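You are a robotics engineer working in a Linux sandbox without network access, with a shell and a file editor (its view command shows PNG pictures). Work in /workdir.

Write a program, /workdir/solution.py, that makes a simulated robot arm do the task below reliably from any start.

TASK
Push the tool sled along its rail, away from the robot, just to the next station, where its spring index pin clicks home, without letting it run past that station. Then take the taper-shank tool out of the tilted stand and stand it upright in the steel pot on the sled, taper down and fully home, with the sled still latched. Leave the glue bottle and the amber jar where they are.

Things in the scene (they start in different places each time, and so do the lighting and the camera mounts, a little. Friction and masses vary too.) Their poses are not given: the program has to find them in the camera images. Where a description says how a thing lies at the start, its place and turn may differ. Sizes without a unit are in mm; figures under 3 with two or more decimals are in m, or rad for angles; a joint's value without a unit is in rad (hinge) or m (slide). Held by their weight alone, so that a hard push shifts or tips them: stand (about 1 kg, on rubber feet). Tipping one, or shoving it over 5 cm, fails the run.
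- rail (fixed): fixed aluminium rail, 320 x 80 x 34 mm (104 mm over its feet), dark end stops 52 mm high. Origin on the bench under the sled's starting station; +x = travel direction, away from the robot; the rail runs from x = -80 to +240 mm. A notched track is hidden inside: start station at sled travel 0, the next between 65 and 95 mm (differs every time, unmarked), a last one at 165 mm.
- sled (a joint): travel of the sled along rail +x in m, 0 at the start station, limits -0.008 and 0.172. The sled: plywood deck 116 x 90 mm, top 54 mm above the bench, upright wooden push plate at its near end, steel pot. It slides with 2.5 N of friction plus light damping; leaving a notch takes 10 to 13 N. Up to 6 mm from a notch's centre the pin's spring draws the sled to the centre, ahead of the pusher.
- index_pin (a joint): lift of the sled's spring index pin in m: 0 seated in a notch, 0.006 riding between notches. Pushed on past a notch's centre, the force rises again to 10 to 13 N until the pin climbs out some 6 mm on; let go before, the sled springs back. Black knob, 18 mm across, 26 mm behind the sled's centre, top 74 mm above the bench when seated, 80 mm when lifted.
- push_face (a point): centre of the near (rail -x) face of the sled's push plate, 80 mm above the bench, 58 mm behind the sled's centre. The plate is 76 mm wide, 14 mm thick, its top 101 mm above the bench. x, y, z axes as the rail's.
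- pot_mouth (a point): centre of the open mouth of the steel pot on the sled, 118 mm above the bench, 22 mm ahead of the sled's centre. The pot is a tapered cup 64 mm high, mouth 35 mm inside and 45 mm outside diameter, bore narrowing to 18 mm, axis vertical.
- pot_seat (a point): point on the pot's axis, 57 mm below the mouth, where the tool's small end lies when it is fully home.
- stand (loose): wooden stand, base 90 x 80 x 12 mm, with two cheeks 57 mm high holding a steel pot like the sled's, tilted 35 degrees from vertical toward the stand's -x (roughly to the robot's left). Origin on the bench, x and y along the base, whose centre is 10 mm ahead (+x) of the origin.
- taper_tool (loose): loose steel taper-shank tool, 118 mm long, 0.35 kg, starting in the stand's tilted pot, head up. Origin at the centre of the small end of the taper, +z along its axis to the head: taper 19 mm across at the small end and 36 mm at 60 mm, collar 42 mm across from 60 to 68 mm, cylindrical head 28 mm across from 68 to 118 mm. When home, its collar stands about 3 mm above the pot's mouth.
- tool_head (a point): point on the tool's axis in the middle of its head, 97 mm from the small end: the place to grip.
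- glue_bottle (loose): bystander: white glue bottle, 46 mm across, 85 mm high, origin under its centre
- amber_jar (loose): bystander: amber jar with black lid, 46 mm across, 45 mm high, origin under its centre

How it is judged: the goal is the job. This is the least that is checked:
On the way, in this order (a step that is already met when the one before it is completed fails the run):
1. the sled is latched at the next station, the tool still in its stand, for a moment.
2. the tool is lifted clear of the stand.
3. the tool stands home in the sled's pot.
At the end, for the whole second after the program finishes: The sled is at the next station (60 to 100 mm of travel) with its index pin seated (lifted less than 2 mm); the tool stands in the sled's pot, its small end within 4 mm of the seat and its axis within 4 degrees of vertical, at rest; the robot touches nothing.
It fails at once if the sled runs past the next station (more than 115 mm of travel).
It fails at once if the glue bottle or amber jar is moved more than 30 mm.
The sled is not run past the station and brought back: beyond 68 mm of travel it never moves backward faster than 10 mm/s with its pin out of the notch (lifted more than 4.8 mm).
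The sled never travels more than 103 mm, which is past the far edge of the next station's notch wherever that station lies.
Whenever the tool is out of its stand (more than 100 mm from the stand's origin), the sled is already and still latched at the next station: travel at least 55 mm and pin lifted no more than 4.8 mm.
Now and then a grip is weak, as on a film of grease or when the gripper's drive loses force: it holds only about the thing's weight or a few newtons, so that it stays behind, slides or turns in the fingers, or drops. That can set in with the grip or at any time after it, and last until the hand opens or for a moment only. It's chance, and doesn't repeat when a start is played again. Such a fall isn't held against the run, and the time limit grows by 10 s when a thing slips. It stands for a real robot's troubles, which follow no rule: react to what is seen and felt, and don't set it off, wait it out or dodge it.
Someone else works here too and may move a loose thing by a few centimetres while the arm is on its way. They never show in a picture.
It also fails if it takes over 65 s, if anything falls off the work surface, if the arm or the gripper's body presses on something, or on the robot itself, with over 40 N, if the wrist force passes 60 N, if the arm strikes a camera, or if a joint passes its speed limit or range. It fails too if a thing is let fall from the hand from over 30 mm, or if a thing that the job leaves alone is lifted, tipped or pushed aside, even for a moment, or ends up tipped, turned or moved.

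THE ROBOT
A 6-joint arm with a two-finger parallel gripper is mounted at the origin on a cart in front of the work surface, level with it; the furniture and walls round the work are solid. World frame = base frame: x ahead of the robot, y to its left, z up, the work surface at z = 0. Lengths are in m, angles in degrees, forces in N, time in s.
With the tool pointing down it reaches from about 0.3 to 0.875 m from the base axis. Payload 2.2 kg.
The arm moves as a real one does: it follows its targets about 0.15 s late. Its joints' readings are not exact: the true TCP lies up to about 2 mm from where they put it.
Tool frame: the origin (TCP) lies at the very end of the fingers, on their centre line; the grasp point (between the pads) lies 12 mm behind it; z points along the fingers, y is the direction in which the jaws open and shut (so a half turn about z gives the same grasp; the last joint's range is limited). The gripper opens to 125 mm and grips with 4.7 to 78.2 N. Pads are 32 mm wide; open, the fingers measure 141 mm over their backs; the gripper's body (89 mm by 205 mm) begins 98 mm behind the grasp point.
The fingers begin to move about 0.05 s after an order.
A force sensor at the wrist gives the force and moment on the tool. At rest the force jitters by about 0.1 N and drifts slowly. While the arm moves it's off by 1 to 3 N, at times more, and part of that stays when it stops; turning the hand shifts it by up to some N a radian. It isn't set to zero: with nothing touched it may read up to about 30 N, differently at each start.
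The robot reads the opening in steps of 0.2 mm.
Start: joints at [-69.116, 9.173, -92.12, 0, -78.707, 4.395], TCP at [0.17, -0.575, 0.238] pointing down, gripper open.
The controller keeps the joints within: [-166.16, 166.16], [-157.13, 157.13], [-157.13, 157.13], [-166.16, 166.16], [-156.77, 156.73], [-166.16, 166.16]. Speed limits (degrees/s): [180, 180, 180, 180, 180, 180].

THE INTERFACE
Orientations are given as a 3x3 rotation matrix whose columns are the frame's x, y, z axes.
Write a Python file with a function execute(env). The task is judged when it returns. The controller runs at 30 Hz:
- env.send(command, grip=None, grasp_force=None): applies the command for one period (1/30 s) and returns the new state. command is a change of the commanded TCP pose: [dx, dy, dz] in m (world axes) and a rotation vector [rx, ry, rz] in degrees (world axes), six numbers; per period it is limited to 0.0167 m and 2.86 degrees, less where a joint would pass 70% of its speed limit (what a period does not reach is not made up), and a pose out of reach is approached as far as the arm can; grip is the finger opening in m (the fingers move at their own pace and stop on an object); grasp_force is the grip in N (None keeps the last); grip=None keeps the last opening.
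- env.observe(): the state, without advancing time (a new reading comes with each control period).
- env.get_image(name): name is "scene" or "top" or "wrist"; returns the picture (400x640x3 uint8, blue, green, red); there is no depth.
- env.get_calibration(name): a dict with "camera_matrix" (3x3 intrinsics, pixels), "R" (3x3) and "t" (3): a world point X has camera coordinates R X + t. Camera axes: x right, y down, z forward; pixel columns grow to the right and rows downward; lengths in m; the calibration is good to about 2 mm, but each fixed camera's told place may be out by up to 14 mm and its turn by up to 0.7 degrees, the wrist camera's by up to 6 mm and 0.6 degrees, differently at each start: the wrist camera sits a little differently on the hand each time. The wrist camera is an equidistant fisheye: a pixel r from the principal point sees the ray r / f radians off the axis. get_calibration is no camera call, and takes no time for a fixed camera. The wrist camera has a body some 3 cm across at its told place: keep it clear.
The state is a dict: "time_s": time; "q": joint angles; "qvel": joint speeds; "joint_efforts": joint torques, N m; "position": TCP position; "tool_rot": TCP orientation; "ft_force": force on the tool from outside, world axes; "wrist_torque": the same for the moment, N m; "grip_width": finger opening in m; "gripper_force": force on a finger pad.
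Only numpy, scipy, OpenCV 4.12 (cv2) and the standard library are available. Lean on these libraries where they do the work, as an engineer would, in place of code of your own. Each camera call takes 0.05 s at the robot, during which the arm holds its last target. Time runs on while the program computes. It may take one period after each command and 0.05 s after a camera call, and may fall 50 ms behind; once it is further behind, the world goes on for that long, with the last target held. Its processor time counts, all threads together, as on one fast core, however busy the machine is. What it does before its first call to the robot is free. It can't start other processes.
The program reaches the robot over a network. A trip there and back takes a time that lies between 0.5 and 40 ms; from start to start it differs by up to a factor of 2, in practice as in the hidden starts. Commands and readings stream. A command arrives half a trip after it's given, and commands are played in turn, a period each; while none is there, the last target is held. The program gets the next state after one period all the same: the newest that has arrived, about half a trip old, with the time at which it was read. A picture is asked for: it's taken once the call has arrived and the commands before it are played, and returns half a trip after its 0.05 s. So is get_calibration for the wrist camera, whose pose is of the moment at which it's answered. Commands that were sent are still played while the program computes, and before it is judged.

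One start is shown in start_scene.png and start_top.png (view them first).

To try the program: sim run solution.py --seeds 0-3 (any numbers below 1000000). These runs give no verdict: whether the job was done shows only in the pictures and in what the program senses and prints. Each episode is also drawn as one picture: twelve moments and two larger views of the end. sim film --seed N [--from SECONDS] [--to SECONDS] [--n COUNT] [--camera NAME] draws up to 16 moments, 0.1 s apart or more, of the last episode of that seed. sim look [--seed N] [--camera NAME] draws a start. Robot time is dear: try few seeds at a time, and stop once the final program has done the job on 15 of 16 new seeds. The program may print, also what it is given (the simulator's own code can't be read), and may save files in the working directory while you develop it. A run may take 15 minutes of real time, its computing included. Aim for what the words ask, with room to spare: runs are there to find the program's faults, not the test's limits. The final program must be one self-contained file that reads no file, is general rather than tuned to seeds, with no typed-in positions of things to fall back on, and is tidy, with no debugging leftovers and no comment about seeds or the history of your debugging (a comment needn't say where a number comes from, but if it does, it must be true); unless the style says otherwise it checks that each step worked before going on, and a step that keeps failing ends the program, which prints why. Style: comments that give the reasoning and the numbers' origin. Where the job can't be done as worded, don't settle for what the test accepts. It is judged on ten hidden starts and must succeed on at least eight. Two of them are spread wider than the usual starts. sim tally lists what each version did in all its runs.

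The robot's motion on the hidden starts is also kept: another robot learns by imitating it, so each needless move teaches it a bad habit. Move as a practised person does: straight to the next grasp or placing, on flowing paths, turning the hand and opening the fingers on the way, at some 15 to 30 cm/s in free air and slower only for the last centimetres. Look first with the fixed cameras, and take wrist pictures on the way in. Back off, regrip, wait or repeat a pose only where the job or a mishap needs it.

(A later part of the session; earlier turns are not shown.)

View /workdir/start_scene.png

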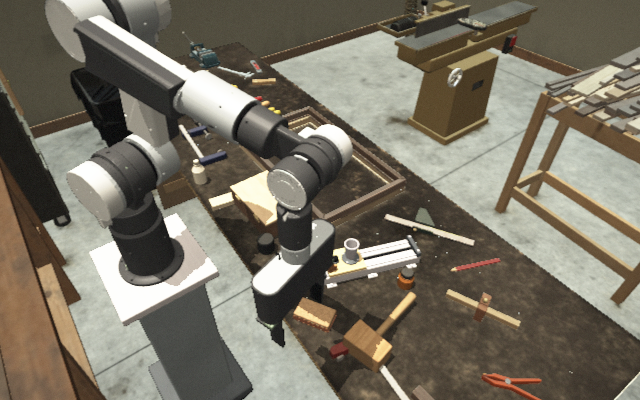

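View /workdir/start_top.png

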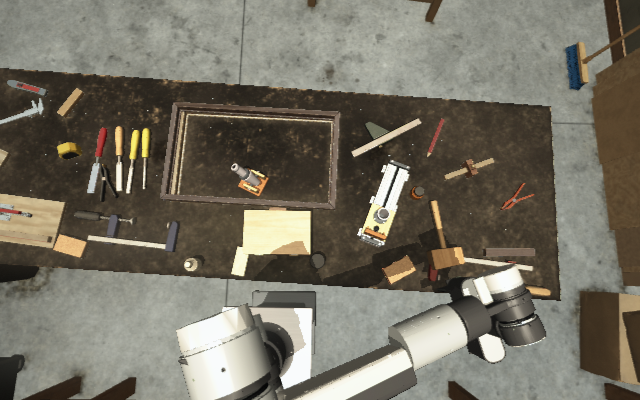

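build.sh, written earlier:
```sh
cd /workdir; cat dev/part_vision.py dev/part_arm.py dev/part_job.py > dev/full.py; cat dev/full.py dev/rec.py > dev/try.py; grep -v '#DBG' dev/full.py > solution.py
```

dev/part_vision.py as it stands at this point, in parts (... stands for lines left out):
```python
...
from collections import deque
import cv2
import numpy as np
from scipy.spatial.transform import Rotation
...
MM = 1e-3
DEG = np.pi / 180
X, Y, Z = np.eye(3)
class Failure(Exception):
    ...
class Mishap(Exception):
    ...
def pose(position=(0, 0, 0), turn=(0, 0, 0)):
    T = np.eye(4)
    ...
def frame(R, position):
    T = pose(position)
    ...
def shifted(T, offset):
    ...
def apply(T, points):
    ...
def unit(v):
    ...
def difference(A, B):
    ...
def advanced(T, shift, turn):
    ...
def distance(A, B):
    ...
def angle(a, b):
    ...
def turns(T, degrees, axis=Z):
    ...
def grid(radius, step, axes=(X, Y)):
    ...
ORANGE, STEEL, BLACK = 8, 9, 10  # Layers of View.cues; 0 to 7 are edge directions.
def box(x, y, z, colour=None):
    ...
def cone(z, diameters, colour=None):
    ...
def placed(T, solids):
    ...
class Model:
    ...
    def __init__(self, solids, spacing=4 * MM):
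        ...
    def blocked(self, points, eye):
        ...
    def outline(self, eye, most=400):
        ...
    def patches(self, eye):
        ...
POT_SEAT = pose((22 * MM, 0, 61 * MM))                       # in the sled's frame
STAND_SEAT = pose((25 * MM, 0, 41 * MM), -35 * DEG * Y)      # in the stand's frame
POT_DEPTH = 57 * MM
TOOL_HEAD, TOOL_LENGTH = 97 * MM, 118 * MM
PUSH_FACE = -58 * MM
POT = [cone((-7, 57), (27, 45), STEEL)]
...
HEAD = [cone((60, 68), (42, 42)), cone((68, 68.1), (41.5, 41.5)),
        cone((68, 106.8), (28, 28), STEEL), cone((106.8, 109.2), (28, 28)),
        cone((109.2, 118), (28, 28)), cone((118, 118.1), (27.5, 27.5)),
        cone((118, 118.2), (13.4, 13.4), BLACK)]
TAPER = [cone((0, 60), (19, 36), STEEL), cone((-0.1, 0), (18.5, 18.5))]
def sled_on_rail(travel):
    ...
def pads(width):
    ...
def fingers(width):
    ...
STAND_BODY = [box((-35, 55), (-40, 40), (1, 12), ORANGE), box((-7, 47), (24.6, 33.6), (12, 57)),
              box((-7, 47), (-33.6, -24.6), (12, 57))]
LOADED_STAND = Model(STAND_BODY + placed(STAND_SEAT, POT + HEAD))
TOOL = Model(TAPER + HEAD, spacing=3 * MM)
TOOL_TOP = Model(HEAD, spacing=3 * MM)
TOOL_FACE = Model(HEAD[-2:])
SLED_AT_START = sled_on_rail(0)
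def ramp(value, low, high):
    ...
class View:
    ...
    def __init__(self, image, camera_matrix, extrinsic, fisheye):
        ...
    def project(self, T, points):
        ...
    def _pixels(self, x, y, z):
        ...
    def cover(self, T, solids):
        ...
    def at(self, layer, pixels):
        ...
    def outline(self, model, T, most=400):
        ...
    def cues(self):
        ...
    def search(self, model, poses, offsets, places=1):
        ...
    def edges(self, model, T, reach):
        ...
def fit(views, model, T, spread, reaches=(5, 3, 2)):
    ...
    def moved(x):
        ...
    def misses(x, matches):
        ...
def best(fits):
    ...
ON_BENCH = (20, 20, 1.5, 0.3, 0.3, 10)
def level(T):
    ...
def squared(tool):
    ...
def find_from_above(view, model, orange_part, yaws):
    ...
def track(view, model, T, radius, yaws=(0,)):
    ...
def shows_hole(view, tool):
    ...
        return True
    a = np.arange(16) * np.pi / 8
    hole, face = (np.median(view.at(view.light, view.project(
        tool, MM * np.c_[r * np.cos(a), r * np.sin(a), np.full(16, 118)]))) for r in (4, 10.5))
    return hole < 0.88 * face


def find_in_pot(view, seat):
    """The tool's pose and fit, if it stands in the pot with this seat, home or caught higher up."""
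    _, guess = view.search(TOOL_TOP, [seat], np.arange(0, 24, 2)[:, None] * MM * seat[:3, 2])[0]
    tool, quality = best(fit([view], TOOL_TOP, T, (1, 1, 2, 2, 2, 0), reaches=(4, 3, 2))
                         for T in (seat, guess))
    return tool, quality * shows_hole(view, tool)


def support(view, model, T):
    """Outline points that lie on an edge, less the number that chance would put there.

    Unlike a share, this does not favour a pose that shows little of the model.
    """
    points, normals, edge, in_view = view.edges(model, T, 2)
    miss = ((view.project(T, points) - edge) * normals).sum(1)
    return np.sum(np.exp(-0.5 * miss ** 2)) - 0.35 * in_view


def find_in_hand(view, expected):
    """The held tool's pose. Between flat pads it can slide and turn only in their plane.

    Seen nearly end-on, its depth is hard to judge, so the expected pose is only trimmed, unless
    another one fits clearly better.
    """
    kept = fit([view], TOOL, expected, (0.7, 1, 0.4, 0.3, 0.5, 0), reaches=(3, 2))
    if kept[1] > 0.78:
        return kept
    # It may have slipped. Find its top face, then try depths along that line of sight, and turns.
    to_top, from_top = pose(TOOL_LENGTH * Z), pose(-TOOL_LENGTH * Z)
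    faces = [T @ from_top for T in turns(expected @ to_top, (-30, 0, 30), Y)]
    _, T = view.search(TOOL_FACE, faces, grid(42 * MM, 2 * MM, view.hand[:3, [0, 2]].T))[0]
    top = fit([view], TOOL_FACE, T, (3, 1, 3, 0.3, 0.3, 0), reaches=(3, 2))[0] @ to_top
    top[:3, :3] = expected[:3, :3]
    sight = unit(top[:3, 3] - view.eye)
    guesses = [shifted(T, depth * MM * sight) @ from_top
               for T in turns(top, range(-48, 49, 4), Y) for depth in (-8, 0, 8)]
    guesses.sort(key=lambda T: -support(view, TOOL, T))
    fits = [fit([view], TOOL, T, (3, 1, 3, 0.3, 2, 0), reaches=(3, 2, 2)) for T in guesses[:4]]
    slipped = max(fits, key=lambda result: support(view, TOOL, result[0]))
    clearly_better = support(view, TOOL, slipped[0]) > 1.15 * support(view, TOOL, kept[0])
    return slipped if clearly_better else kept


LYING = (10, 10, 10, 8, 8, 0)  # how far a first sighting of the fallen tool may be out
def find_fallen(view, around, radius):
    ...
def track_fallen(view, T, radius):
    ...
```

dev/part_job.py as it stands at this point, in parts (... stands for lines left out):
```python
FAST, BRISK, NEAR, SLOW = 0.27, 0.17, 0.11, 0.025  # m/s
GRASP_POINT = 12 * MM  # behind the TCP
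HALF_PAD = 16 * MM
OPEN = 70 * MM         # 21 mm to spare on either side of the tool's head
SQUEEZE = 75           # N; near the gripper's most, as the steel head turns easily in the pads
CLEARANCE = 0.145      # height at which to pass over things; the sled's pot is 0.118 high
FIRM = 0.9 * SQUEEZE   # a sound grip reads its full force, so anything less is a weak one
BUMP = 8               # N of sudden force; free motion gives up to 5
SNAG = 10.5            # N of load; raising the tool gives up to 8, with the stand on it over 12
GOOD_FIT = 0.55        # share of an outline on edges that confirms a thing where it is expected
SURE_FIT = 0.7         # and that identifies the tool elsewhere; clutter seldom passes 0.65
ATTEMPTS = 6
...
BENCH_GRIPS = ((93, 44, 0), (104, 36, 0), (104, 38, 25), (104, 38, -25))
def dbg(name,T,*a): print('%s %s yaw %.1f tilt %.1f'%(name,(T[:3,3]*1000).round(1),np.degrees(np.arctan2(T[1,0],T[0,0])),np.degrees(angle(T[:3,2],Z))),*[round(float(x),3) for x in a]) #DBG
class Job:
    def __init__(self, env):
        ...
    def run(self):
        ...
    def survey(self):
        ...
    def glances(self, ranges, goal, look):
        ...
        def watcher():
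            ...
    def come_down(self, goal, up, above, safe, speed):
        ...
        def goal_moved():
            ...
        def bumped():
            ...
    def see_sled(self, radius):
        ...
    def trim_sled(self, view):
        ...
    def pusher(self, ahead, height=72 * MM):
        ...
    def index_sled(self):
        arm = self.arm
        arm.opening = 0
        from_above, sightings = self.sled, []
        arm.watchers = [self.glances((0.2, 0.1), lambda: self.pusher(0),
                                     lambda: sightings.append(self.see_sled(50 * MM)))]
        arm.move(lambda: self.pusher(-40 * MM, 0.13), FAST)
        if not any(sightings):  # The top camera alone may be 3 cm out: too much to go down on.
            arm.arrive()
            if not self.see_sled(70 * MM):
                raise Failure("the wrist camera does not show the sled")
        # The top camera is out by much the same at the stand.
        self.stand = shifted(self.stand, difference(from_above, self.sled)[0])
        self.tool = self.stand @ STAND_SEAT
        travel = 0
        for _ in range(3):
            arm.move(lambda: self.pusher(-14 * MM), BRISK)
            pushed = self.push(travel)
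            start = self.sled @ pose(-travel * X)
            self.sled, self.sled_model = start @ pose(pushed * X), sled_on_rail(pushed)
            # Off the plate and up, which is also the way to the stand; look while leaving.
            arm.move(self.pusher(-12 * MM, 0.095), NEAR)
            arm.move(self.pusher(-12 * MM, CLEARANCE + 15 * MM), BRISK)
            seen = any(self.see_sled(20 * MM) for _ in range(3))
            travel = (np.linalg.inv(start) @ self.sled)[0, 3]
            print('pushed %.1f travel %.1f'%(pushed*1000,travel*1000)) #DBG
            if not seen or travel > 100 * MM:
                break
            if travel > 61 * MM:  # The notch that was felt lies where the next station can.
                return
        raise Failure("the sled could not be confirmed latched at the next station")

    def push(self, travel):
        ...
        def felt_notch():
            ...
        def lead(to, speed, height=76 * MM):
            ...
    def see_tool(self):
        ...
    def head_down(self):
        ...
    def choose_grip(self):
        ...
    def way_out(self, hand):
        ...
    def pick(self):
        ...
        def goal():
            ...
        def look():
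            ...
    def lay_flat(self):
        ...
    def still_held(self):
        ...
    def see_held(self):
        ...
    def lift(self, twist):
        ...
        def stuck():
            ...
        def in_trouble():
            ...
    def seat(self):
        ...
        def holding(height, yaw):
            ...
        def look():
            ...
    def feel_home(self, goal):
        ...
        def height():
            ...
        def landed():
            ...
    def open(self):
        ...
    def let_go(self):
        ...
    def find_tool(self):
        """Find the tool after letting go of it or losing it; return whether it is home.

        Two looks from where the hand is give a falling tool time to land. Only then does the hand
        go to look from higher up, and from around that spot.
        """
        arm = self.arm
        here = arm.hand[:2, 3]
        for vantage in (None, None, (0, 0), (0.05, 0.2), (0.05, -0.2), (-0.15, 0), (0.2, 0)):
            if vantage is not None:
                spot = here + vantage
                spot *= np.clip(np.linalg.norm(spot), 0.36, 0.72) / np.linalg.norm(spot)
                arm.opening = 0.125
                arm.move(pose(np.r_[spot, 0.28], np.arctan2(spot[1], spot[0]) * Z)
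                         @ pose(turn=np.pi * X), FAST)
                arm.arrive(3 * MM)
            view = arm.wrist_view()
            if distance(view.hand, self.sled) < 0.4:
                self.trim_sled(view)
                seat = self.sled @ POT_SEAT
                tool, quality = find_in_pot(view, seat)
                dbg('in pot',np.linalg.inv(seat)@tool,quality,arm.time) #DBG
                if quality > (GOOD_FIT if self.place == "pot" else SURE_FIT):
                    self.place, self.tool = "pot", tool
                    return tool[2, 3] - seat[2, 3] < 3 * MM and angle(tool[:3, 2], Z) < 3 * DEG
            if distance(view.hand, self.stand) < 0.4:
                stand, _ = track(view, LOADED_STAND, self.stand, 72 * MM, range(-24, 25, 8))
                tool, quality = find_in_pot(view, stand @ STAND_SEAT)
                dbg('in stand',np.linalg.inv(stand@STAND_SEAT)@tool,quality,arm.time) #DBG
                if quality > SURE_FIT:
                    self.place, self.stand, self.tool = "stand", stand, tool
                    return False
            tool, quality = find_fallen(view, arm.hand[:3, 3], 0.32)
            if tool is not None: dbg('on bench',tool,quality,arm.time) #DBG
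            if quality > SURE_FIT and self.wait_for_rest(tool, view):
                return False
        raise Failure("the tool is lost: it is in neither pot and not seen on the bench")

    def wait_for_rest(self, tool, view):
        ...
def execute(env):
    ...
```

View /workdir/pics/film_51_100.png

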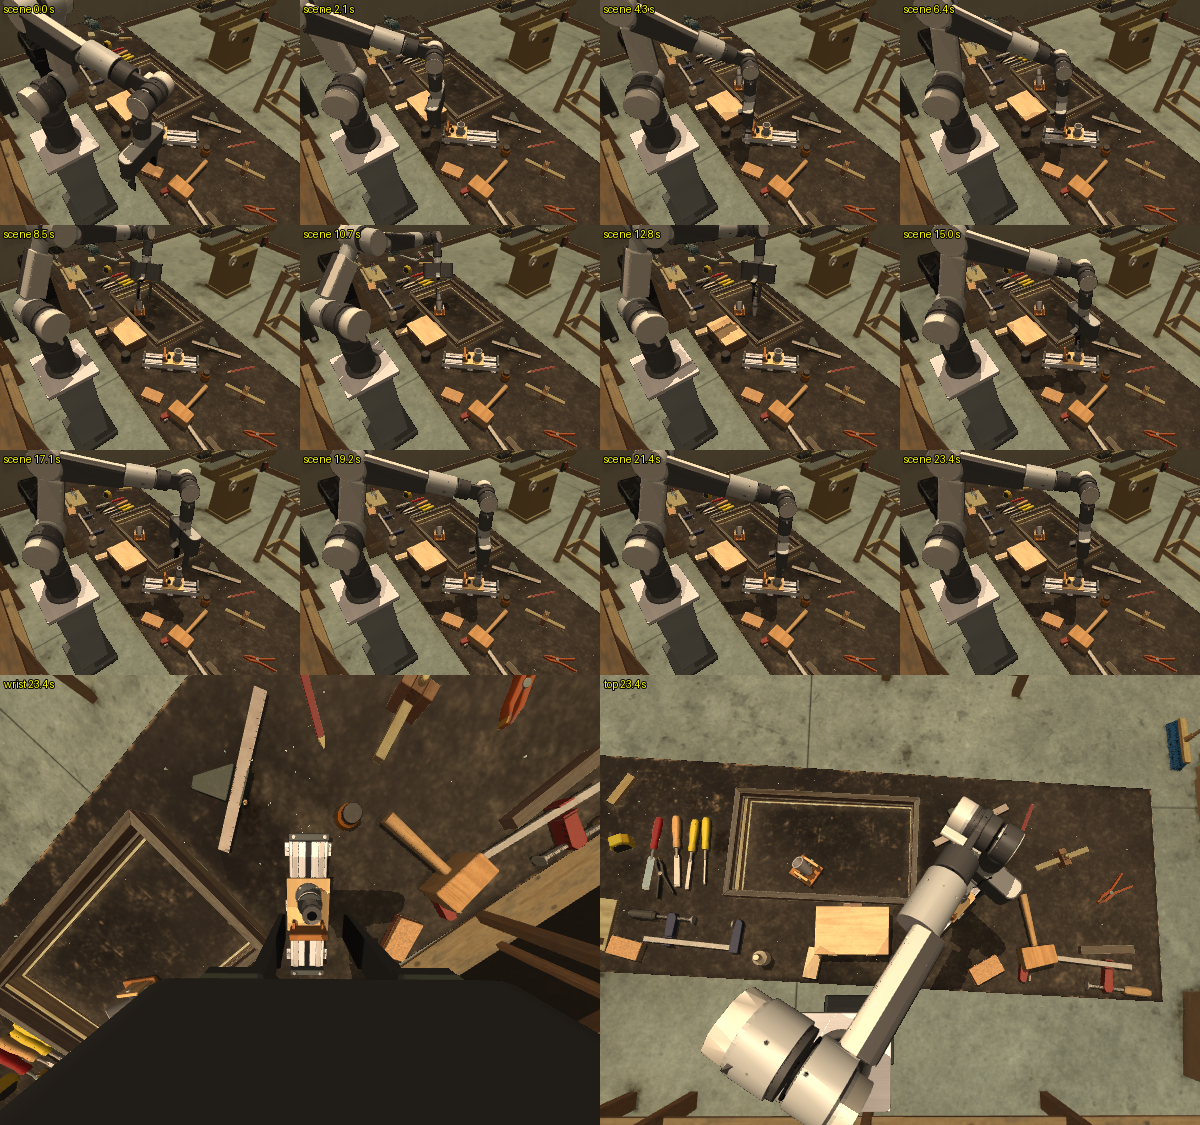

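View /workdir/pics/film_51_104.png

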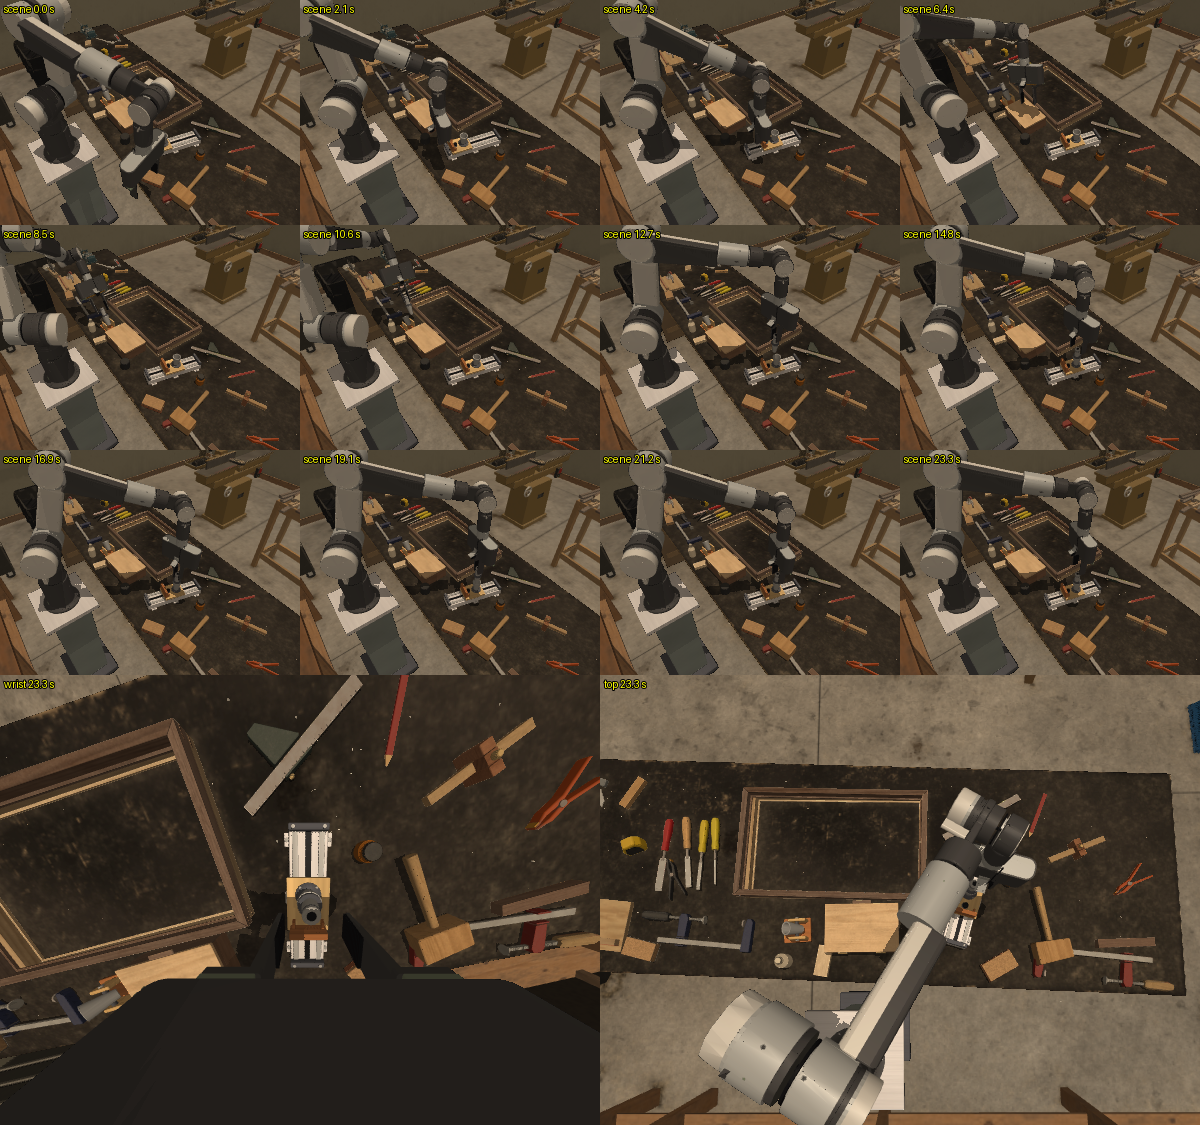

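```bash
cd /workdir && F="grep -v -e ^.....\[ -e ^....cal -e top.s -e drawn -e click -e ^....stand"; sim run dev/try.py --seeds 100,104 | $F
```

```text
seed 100: ran (17.27 s, 0.31 s of it while the program computed)
  peaks (forces smoothed over 0.04 s; joint_speed as a share of its limit): {'wrist_N': 23.85, 'joint_speed': 0.25}
  printed:
    sled [ 446.1 -302.3   -0.7] yaw -42.7 tilt 0.0 0.571 1.592
    sled [ 446.1 -302.5   -0.1] yaw -43.2 tilt 0.0 0.474 2.142
    sled [ 514.5 -366.7    0.8] yaw -42.5 tilt 0.0 0.828 6.133
    pushed 89.5 travel 93.9
    grip (35, 0) 2.43
    gripped 9.66 0.026989 75.05641501396894
    held [-0.4  0.1 85.5] yaw -180.0 tilt 179.7 0.759 10.275 75.0
    yaw 220 1.95
    held [-0.7  0.2 85.5] yaw -180.0 tilt 179.8 0.858 12.933 74.999
    held [-0.9  0.3 85.5] yaw 180.0 tilt 180.0 0.811 13.65 75.0
    sled trim [ 514.7 -366.6    0.8] yaw -42.6 tilt 0.0 0.718 13.65
    tip [-0.2  0.2  0.4] yaw -140.0 tilt 0.0 14.817
    sled trim [ 514.5 -366.6    0.7] yaw -42.6 tilt 0.0 0.704 15.975
    in pot [-0.1 -0.   0.2] yaw 0.0 tilt 0.3 0.777 15.975
    Done: the sled is latched at the next station and the tool is home in it.
    data/run_42_328.pkl
seed 104: ran (16.49 s, 0.23 s of it while the program computed)
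  peaks (forces smoothed over 0.04 s; joint_speed as a share of its limit): {'wrist_N': 22.65, 'joint_speed': 0.27}
  printed:
    sled [ 432.8 -348.1   -0.4] yaw -17.0 tilt 0.0 0.882 1.392
    sled [ 432.4 -348.4    0.2] yaw -16.9 tilt 0.1 0.786 1.908
    sled [ 505.5 -369.1    0.8] yaw -16.7 tilt 0.1 0.844 5.067
    pushed 70.4 travel 75.9
    grip (35, 0) 2.13
    gripped 8.82 0.026989 75.0453058630228
    held [ 0.   0.  85.5] yaw 180.0 tilt 180.0 0.836 9.442 74.99
    yaw 200 1.94
    held [-0.   0.  85.5] yaw 180.0 tilt 179.9 0.891 12.225 74.989
    held [-0.1  0.  85.6] yaw 180.0 tilt 179.9 0.8 12.908 74.99
    sled trim [ 505.3 -369.3    0.8] yaw -16.7 tilt 0.1 0.72 12.908
    tip [0.  0.3 1. ] yaw -160.0 tilt 0.0 14.075
    sled trim [ 505.4 -369.1    0.8] yaw -16.8 tilt 0.1 0.724 15.192
    in pot [-0.3 -0.3  0.2] yaw -0.0 tilt 0.3 0.826 15.192
    Done: the sled is latched at the next station and the tool is home in it.
    data/run_41_152.pkl
2 run
```

```bash
cd /workdir && sed -n 1,40p dev/ba3.py; sed -n 1,20p dev/plot.py; python3 - <<'E'
import cv2,numpy as np
a=cv2.imread('pics/film_51_100.png');b=cv2.imread('pics/film_51_104.png')
def c(im,k):
    r,q=divmod(k,4);return cv2.resize(im[r*225+60:r*225+160,q*300+140:q*300+220],None,fx=4,fy=4,interpolation=cv2.INTER_CUBIC)
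cv2.imwrite('dev/m.png',np.vstack([np.hstack([c(a,k) for k in (7,8,9,10,11)]),np.hstack([c(b,k) for k in (6,7,8,9,11)])]))
E
```

View /workdir/dev/m.png

```text
from plot import *
from scipy.optimize import least_squares
from scipy.spatial.transform import Slerp
np.set_printoptions(precision=2,suppress=True,linewidth=170)
def H(s): return frame(s['tool_rot'],s['position'])
class Fake:
    def __init__(s,cal,pic): s.cal=cal;s.pic=pic;s.st=cal['wrist'][1]
    def observe(s): return s.st
    def get_calibration(s,n): return s.cal[n][0]
    def get_image(s,n): s.st=s.pic[3];return s.pic[1]
def arm_of(cal,pics):
    p=[p for p in pics if p[0]=='wrist'][0];a=Arm(Fake(cal,p));a.told=a.hand_eye.copy();a.state=p[2];a.calibrate();return a
def view_of(a,p,**k):
    a.env.pic=p;a.state=p[2];return a.wrist_view(**k)
if __name__=='__main__':
  for run,sl,st,t1,t2,t3 in((0,(421,-350,-45.1),(667.5,181.5,-138),3,8,10),(4,(446,-298,-3.7),(449,142,-88),3,6,8),(3,(444,-348,-13.6),(397,202,-100.7),3,7,9),(2,(452.5,-405,-25.8),(618,65.5,-105),3,6,8),(1,(358,-319.5,-27),(434,197.5,-100),3,7,9)):
    log,pics,cal=load(run);a=arm_of(cal,pics)
    print(run,a.lens[[0,0,1],[0,2,2]],np.linalg.inv(a.told)[:3,3]*1000,np.linalg.inv(a.hand_eye)[:3,3]*1000,[round((p[3]['time_s']-p[2]['time_s'])*1000) for p in pics[:10]],pics[0][2]['q'])
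    S=[l[0] for l in log]+[p[3] for p in pics]+[pics[0][2]]; ts,ix=np.unique([s['time_s'] for s in S],return_index=True); S=[S[i] for i in ix]
    P=np.array([s['position'] for s in S]); slp=Slerp(ts,Rotation.from_matrix([s['tool_rot'] for s in S]))
    Ht=lambda t:frame(slp(t).as_matrix(),[np.interp(t,ts,P[:,k]) for k in range(3)])
    W=[p for p in pics if p[0]=='wrist']
    items=[('p',W[0])]+[('r',p) for p in W[1:] if p[3]['time_s']<t1]+[('s',p) for p in W if t2<p[3]['time_s']<t3]+[('p',p) for p in W if t2<p[3]['time_s']<t3]
    V=[view_of(a,p,hide_fingers=k!='p') for k,p in items]
    M=[{'r':SLED_AT_START,'s':LOADED_STAND}.get(k) or Model(pads(p[3]['grip_width'])) for k,p in items]
    def setup(x):
        Ts=[]
        for (k,p),v in zip(items,V):
            h=Ht(p[3]['time_s']-.05+x[9]*MM);v.extrinsic=pose(x[:3]*MM,x[3:6]*DEG)@a.hand_eye@np.linalg.inv(h);v.focal=a.lens[0,0]+x[6];v.centre=a.lens[:2,2]+x[7:9]
            y=x[10:14] if k=='r' else x[14:18]
            Ts.append(h if k=='p' else pose(y[:3]*MM,y[3]*DEG*Z))
        return Ts
    for free in (0.01,1):
      x=np.r_[np.zeros(10),sl[:2],0,sl[2],st[:2],0,st[2]];x0=x.copy();sig=np.r_[5,5,5,1,1,1,5*free,5*free,5*free,20,9,9,1,5,9,9,1,5]
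      for r in(5,3,2,2):
        Ts=setup(x);ms=[v.edges(m,T,r) for v,m,T in zip(V,M,Ts)]
        def res(x): return np.concatenate([((v.project(T,m[0])-m[2])*m[1]).sum(1) for v,m,T in zip(V,ms,setup(x))]+[.7*(x-x0)/sig])
        o=least_squares(res,x,loss='cauchy',f_scale=.3*r,max_nfev=6);x=o.x
      print('   he',x[:6],'intr',x[6:9],'dt',x[9].round(1),x[10:],np.median(abs(o.fun)).round(3))
import sys,pickle,glob
from full import *
def load(n):
    return pickle.load(open(glob.glob(f'data/run_{n}_*.pkl')[0],'rb'))
def chart(t,ys,name,w=1800,h=240):
    im=np.full((h,w,3),255,np.uint8);ys=np.array(ys).reshape(len(t),-1);lo,hi=ys.min(),ys.max()+1e-9
    fx=lambda x:((x-t[0])/(t[-1]-t[0])*(w-60)+50);fy=lambda y:h-15-(y-lo)/(hi-lo)*(h-30)
    for x in np.arange(np.ceil(t[0]),t[-1],1): cv2.line(im,(int(fx(x)),0),(int(fx(x)),h),(220,)*3);cv2.putText(im,'%g'%x,(int(fx(x)),h-2),0,.4,0)
    for y in np.linspace(lo,hi,5): cv2.line(im,(50,int(fy(y))),(w,int(fy(y))),(220,)*3);cv2.putText(im,'%.2f'%y,(0,int(fy(y))),0,.4,0)
    for k in range(ys.shape[1]): cv2.polylines(im,[np.c_[fx(t),fy(ys[:,k])].astype(np.int32)],False,[(0,0,255),(0,150,0),(255,0,0)][k%3],1,cv2.LINE_AA)
    cv2.putText(im,name,(60,14),0,.5,0);return im
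if __name__=='__main__':
    log,pics,cal=load(sys.argv[1]);a,b=(float(x) for x in sys.argv[2:4]) if len(sys.argv)>2 else (0,99)
    t=np.array([l[0]['time_s'] for l in log]);g=lambda k:np.array([l[0][k] for l in log])
    C=forward(START_JOINTS[None])[0]+np.cumsum([l[1][:3] for l in log],0);P=g('position')
    E=P-np.stack([np.interp(t-.14,t,C[:,k]) for k in range(3)],1);m=(t>a)&(t<b)
    V=np.linalg.norm(np.gradient(P,t,axis=0),axis=1)
    F=g('ft_force');M=g('wrist_torque')
    cv2.imwrite('dev/m.png',np.vstack([chart(t[m],y[m],n) for y,n in((F-F[m][0],'force'),(M-M[m][0],'torque'),(np.clip(E*1000,-4,4),'err'),(V,'speed'),(P,'pos'),(np.c_[g('grip_width')*1000,g('gripper_force')],'grip'))]))
```

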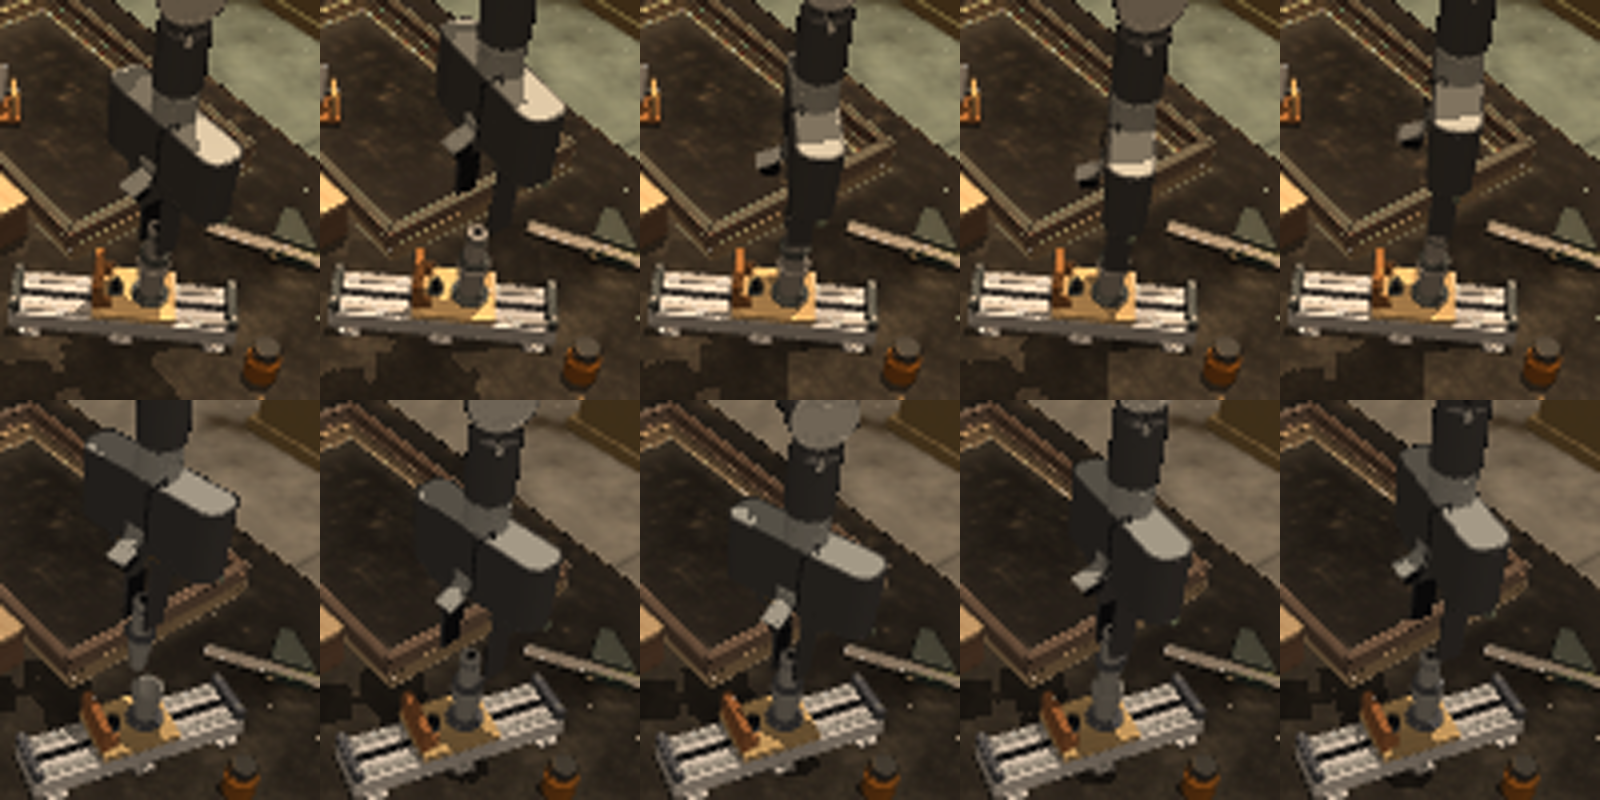

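```bash
cd /workdir && cat > dev/homechk.py <<'E'
from ba3 import *
import full,io,contextlib
rng=np.random.default_rng(0)
cases=[]
for run in [41,42,34,35,36,37,38,5,6,7,8,9,10,11,12,13,19,20,23]:
    log,pics,cal=load(run)
    with contextlib.redirect_stdout(io.StringIO()): a=arm_of(cal,pics)
    p=pics[-1];v=view_of(a,p)
    # find the sled from the last picture
    h=v.hand;best_=None
    low=min(log[-45:],key=lambda l:l[0]['position'][2])[0]['position']
    m=sled_on_rail(.08)
    fs=[]
    for yaw in range(-70,20,6):
        T=pose(low*(1,1,0),yaw*DEG*Z)@pose(-.022*X);fs+=v.search(m,[T],grid(8*MM,4*MM))
    T=max(fs,key=lambda f:f[0])[1]
    T,q,m=max([(*fit([v],mm,T,ON_BENCH),mm) for mm in map(sled_on_rail,np.arange(.066,.097,.004))],key=lambda r:r[1])
    cases.append((run,v,T,m))
def test(f,n=25):
  for run,v,T,m in cases:
    out=[]
    for k in range(n):
        S=T@pose(rng.normal(0,.4,3)*MM)@POT_SEAT
        t,q=f(v,S);out.append(((t[2,3]-S[2,3])*1e3,angle(t[:3,2],Z)/DEG,q))
    o=np.array(out);bad=(o[:,0]>=3)|(o[:,1]>=3)
    print(run,'bad',bad.sum(),'h',o[:,0].min().round(1),o[:,0].max().round(1),'tilt',o[:,1].max().round(1),'q',o[:,2].min().round(2),o[bad][:3].ravel())
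if __name__=='__main__':
  test(find_in_pot)
  for run,v,T,m in cases[:4]:
    S=T@POT_SEAT
    print(run,[ (z,round(v.search(TOOL_TOP,[S],np.array([z*MM*Z]))[0][0],2).item()) for z in range(0,24,2)])
    for z in range(0,24,2):
        t,q=fit([v],TOOL_TOP,S@pose(z*MM*Z),(1,1,2,2,2,0),reaches=(4,3,2));print('   ',z,(np.linalg.inv(S)@t)[:3,3]*1e3,round(angle(t[:3,2],Z)/DEG,1),round(q,2),round(support(v,TOOL_TOP,t)))
E
python3 dev/homechk.py
```

```text
41 bad 5 h 0.2 4.8 tilt 1.0 q 0.78 [3.4  0.67 0.84 3.4  0.58 0.84 4.82 0.99 0.83]
42 bad 1 h -0.2 4.4 tilt 1.3 q 0.74 [4.37 1.33 0.75]
34 bad 0 h -0.6 1.3 tilt 0.6 q 0.77 []
35 bad 1 h 0.5 3.0 tilt 0.9 q 0.92 [3.01 0.79 0.93]
36 bad 0 h -0.5 0.2 tilt 0.9 q 0.89 []
37 bad 0 h -0.1 1.5 tilt 0.6 q 0.91 []
38 bad 0 h -0.3 0.5 tilt 0.5 q 0.84 []
5 bad 1 h -0.4 3.2 tilt 0.6 q 0.83 [3.19 0.62 0.86]
6 bad 0 h -0.6 -0.2 tilt 0.5 q 0.81 []
7 bad 0 h -0.5 0.1 tilt 0.5 q 0.72 []
8 bad 0 h -0.4 0.2 tilt 0.5 q 0.83 []
9 bad 0 h -0.4 1.3 tilt 0.4 q 0.81 []
10 bad 10 h -0.0 6.2 tilt 1.1 q 0.77 [3.23 0.77 0.79 3.06 0.63 0.78 6.16 0.94 0.79]
11 bad 0 h -0.7 -0.3 tilt 0.7 q 0.81 []
12 bad 0 h -0.9 -0.2 tilt 0.5 q 0.84 []
13 bad 22 h 0.2 20.0 tilt 0.8 q 0.0 [18.1   0.41  0.   19.91  0.08  0.   18.01  0.36  0.  ]
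19 bad 0 h -0.2 1.7 tilt 1.0 q 0.8 []
20 bad 0 h 0.3 2.0 tilt 0.4 q 0.93 []
23 bad 0 h 0.2 2.0 tilt 0.6 q 0.91 []
41 [(0, 0.550000011920929), (2, 0.5600000023841858), (4, 0.5600000023841858), (6, 0.5600000023841858), (8, 0.5600000023841858), (10, 0.5400000214576721), (12, 0.5400000214576721), (14, 0.5099999904632568), (16, 0.5199999809265137), (18, 0.5199999809265137), (20, 0.5), (22, 0.49000000953674316)]
    0 [-0.35 -0.32  0.69] 0.4 0.83 126
    2 [-0.33 -0.33  1.9 ] 0.5 0.84 129
    4 [-0.3  -0.29  3.33] 0.7 0.84 129
    6 [-0.3  -0.21  4.91] 0.9 0.84 127
    8 [-0.16 -0.1   6.72] 1.0 0.79 117
    10 [-0.03  0.05  8.56] 1.0 0.71 110
    12 [ 0.15  0.18 10.34] 1.1 0.71 105
    14 [ 0.4   0.32 12.12] 1.1 0.64 93
    16 [ 0.72  0.4  14.15] 1.1 0.61 77
    18 [ 0.65  0.2  16.57] 1.2 0.5 54
    20 [ 0.5   0.08 19.08] 1.1 0.43 32
    22 [ 0.5   0.11 21.92] 0.7 0.37 9
42 [(0, 0.5899999737739563), (2, 0.550000011920929), (4, 0.550000011920929), (6, 0.5299999713897705), (8, 0.5799999833106995), (10, 0.5400000214576721), (12, 0.5), (14, 0.5199999809265137), (16, 0.4699999988079071), (18, 0.4399999976158142), (20, 0.4300000071525574), (22, 0.41999998688697815)]
    0 [-0.13  0.48 -0.03] 0.5 0.74 113
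    2 [-0.06  0.52  1.56] 0.7 0.75 112
    4 [-0.04  0.53  3.  ] 0.9 0.75 111
    6 [0.01 0.53 4.45] 1.1 0.75 109
    8 [0.06 0.52 6.04] 1.4 0.74 106
    10 [0.37 0.73 8.92] 0.7 0.42 37
    12 [ 0.09  0.77 11.41] 0.7 0.44 33
    14 [ 0.17  0.59 13.51] 0.9 0.46 34
    16 [ 0.27  0.62 15.24] 1.1 0.45 32
    18 [ 0.29  0.62 17.27] 1.3 0.43 24
    20 [ 0.45  0.52 19.4 ] 1.4 0.36 21
    22 [ 0.55  0.24 21.6 ] 1.2 0.29 -3
34 [(0, 0.7799999713897705), (2, 0.7799999713897705), (4, 0.7900000214576721), (6, 0.800000011920929), (8, 0.7099999785423279), (10, 0.7099999785423279), (12, 0.7099999785423279), (14, 0.6600000262260437), (16, 0.6299999952316284), (18, 0.6200000047683716), (20, 0.5600000023841858), (22, 0.5199999809265137)]
    0 [-0.06 -0.09 -0.29] 0.1 0.81 121
    2 [-0.01 -0.04  1.23] 0.3 0.81 119
    4 [-0.02 -0.    2.8 ] 0.6 0.79 118
    6 [0.05 0.02 4.47] 0.8 0.75 112
    8 [ 0.13 -0.05  5.97] 0.9 0.7 108
    10 [ 0.7  -0.25  8.23] 0.6 0.53 73
    12 [ 1.   -0.24 10.65] 0.3 0.44 41
    14 [ 0.98 -0.27 12.6 ] 0.5 0.39 34
    16 [ 0.78 -0.21 15.03] 0.7 0.39 28
    18 [ 0.5  -0.09 17.14] 0.9 0.42 25
    20 [ 0.34 -0.12 19.44] 0.7 0.32 0
    22 [ 0.27 -0.12 21.22] 0.5 0.29 -4
35 [(0, 0.8899999856948853), (2, 0.9200000166893005), (4, 0.9100000262260437), (6, 0.8600000143051147), (8, 0.75), (10, 0.6299999952316284), (12, 0.5799999833106995), (14, 0.5299999713897705), (16, 0.49000000953674316), (18, 0.44999998807907104), (20, 0.4000000059604645), (22, 0.4000000059604645)]
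    0 [-0.03 -0.36  0.68] 0.8 0.93 149
    2 [-0.01 -0.24  1.7 ] 0.6 0.93 149
    4 [-0.03 -0.14  2.73] 0.5 0.92 147
    6 [-0.01 -0.02  3.82] 0.6 0.92 145
    8 [-0.    0.11  5.02] 0.8 0.9 140
    10 [0.13 0.18 6.2 ] 1.1 0.81 132
    12 [ 0.01  0.12 11.55] 0.8 0.4 19
    14 [ 0.05  0.13 13.29] 0.6 0.39 17
    16 [ 0.03  0.15 15.04] 0.7 0.38 17
    18 [-0.06  0.02 16.99] 1.1 0.38 14
    20 [-0.03  0.1  19.51] 0.6 0.25 -25
    22 [-0.03  0.05 21.81] 0.7 0.21 -33
```

```bash
cd /workdir && python3 - <<'E'
p='dev/part_vision.py';s=open(p).read()
def rep(a,b):
    global s
    assert s.count(a)==1,a
    s=s.replace(a,b)
a=s.index('def find_in_pot');b=s.index('def support');c=s.index('def find_in_hand')
s=s[:a]+s[b:c]+'''def likelier(view, model, expected, other):
    """Of two fits, the expected one, unless the other has clearly more support."""
    clearly_better = support(view, model, other[0]) > 1.15 * support(view, model, expected[0])
    return other if clearly_better else expected


def find_in_pot(view, seat):
    """The tool's pose and fit, if it stands in the pot with this seat, home or caught higher up.

    From above, a few millimetres of height hardly show. But that close to home the taper cannot
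    hang: it is too deep in the bore to jam askew, and slides down by its own weight.
    """
    _, guess = view.search(TOOL_TOP, [seat], np.arange(0, 24, 2)[:, None] * MM * seat[:3, 2])[0]
    home, caught = (fit([view], TOOL_TOP, T, (1, 1, 2, 2, 2, 0), reaches=(4, 3, 2))
                    for T in (seat, guess))
    tool, quality = likelier(view, TOOL_TOP, home, caught)
    return tool, quality * shows_hole(view, tool)


'''+s[c:]
rep('''    clearly_better = support(view, TOOL, slipped[0]) > 1.15 * support(view, TOOL, kept[0])
    return slipped if clearly_better else kept
''','''    return likelier(view, TOOL, kept, slipped)
''')
open(p,'w').write(s)
p='dev/part_job.py';s=open(p).read()
rep('''                    self.place, self.tool = "pot", tool
                    return tool[2, 3] - seat[2, 3] < 3 * MM and angle(tool[:3, 2], Z) < 3 * DEG
''','''                    self.place, self.tool = "pot", tool
                    if tool[2, 3] - seat[2, 3] < 3 * MM and angle(tool[:3, 2], Z) < 3 * DEG:
                        return True
                    print(f"{arm.time:.1f} s: the tool is in the pot but not home")
                    return False
''')
rep('''            if travel > 61 * MM:  # The notch that was felt lies where the next station can.
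                return
''','''            if travel > 61 * MM:  # The notch that was felt lies where the next station can.
                return
            print(f"{arm.time:.1f} s: the sled is short of the next station; pushing on")
''')
open(p,'w').write(s)
E
sh dev/build.sh; cat > dev/homechk2.py <<'E'
from homechk import *
test(find_in_pot,60)
for d in (5,8,12,16):
    r=[]
    for run,v,T,m in cases:
        if run==13: continue
        S=T@POT_SEAT@pose(-d*MM*Z);t,q=find_in_pot(v,S);r.append(not(q>GOOD_FIT and t[2,3]-S[2,3]<3*MM and angle(t[:3,2],Z)<3*DEG))
    print(d,'mm high: flagged',sum(r),'of',len(r))
E
python3 dev/homechk2.py
```

```text
41 bad 0 h 0.2 1.0 tilt 0.5 q 0.77 []
42 bad 0 h -0.2 0.6 tilt 0.8 q 0.74 []
34 bad 0 h -0.5 0.2 tilt 0.4 q 0.79 []
35 bad 0 h 0.3 1.1 tilt 1.0 q 0.92 []
36 bad 0 h -0.5 0.2 tilt 0.8 q 0.9 []
37 bad 0 h -0.2 0.5 tilt 0.7 q 0.91 []
38 bad 0 h -0.3 0.4 tilt 0.3 q 0.84 []
5 bad 0 h -0.4 0.5 tilt 0.4 q 0.83 []
6 bad 0 h -0.7 -0.0 tilt 0.5 q 0.81 []
7 bad 0 h -0.6 0.0 tilt 0.5 q 0.72 []
8 bad 0 h -0.4 0.2 tilt 0.5 q 0.84 []
9 bad 0 h -0.4 0.2 tilt 0.4 q 0.8 []
10 bad 0 h -0.1 0.6 tilt 0.6 q 0.77 []
11 bad 0 h -0.7 -0.3 tilt 0.6 q 0.81 []
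12 bad 0 h -0.9 -0.3 tilt 0.5 q 0.83 []
13 bad 10 h -0.4 18.3 tilt 1.4 q 0.0 [18.09  0.33  0.   17.98  0.23  0.   16.42  0.52  0.  ]
19 bad 0 h -0.2 1.7 tilt 1.0 q 0.74 []
20 bad 0 h 0.1 1.3 tilt 0.5 q 0.92 []
23 bad 0 h -0.0 0.8 tilt 0.7 q 0.9 []
5 mm high: flagged 3 of 18
8 mm high: flagged 5 of 18
12 mm high: flagged 14 of 18
16 mm high: flagged 18 of 18
```

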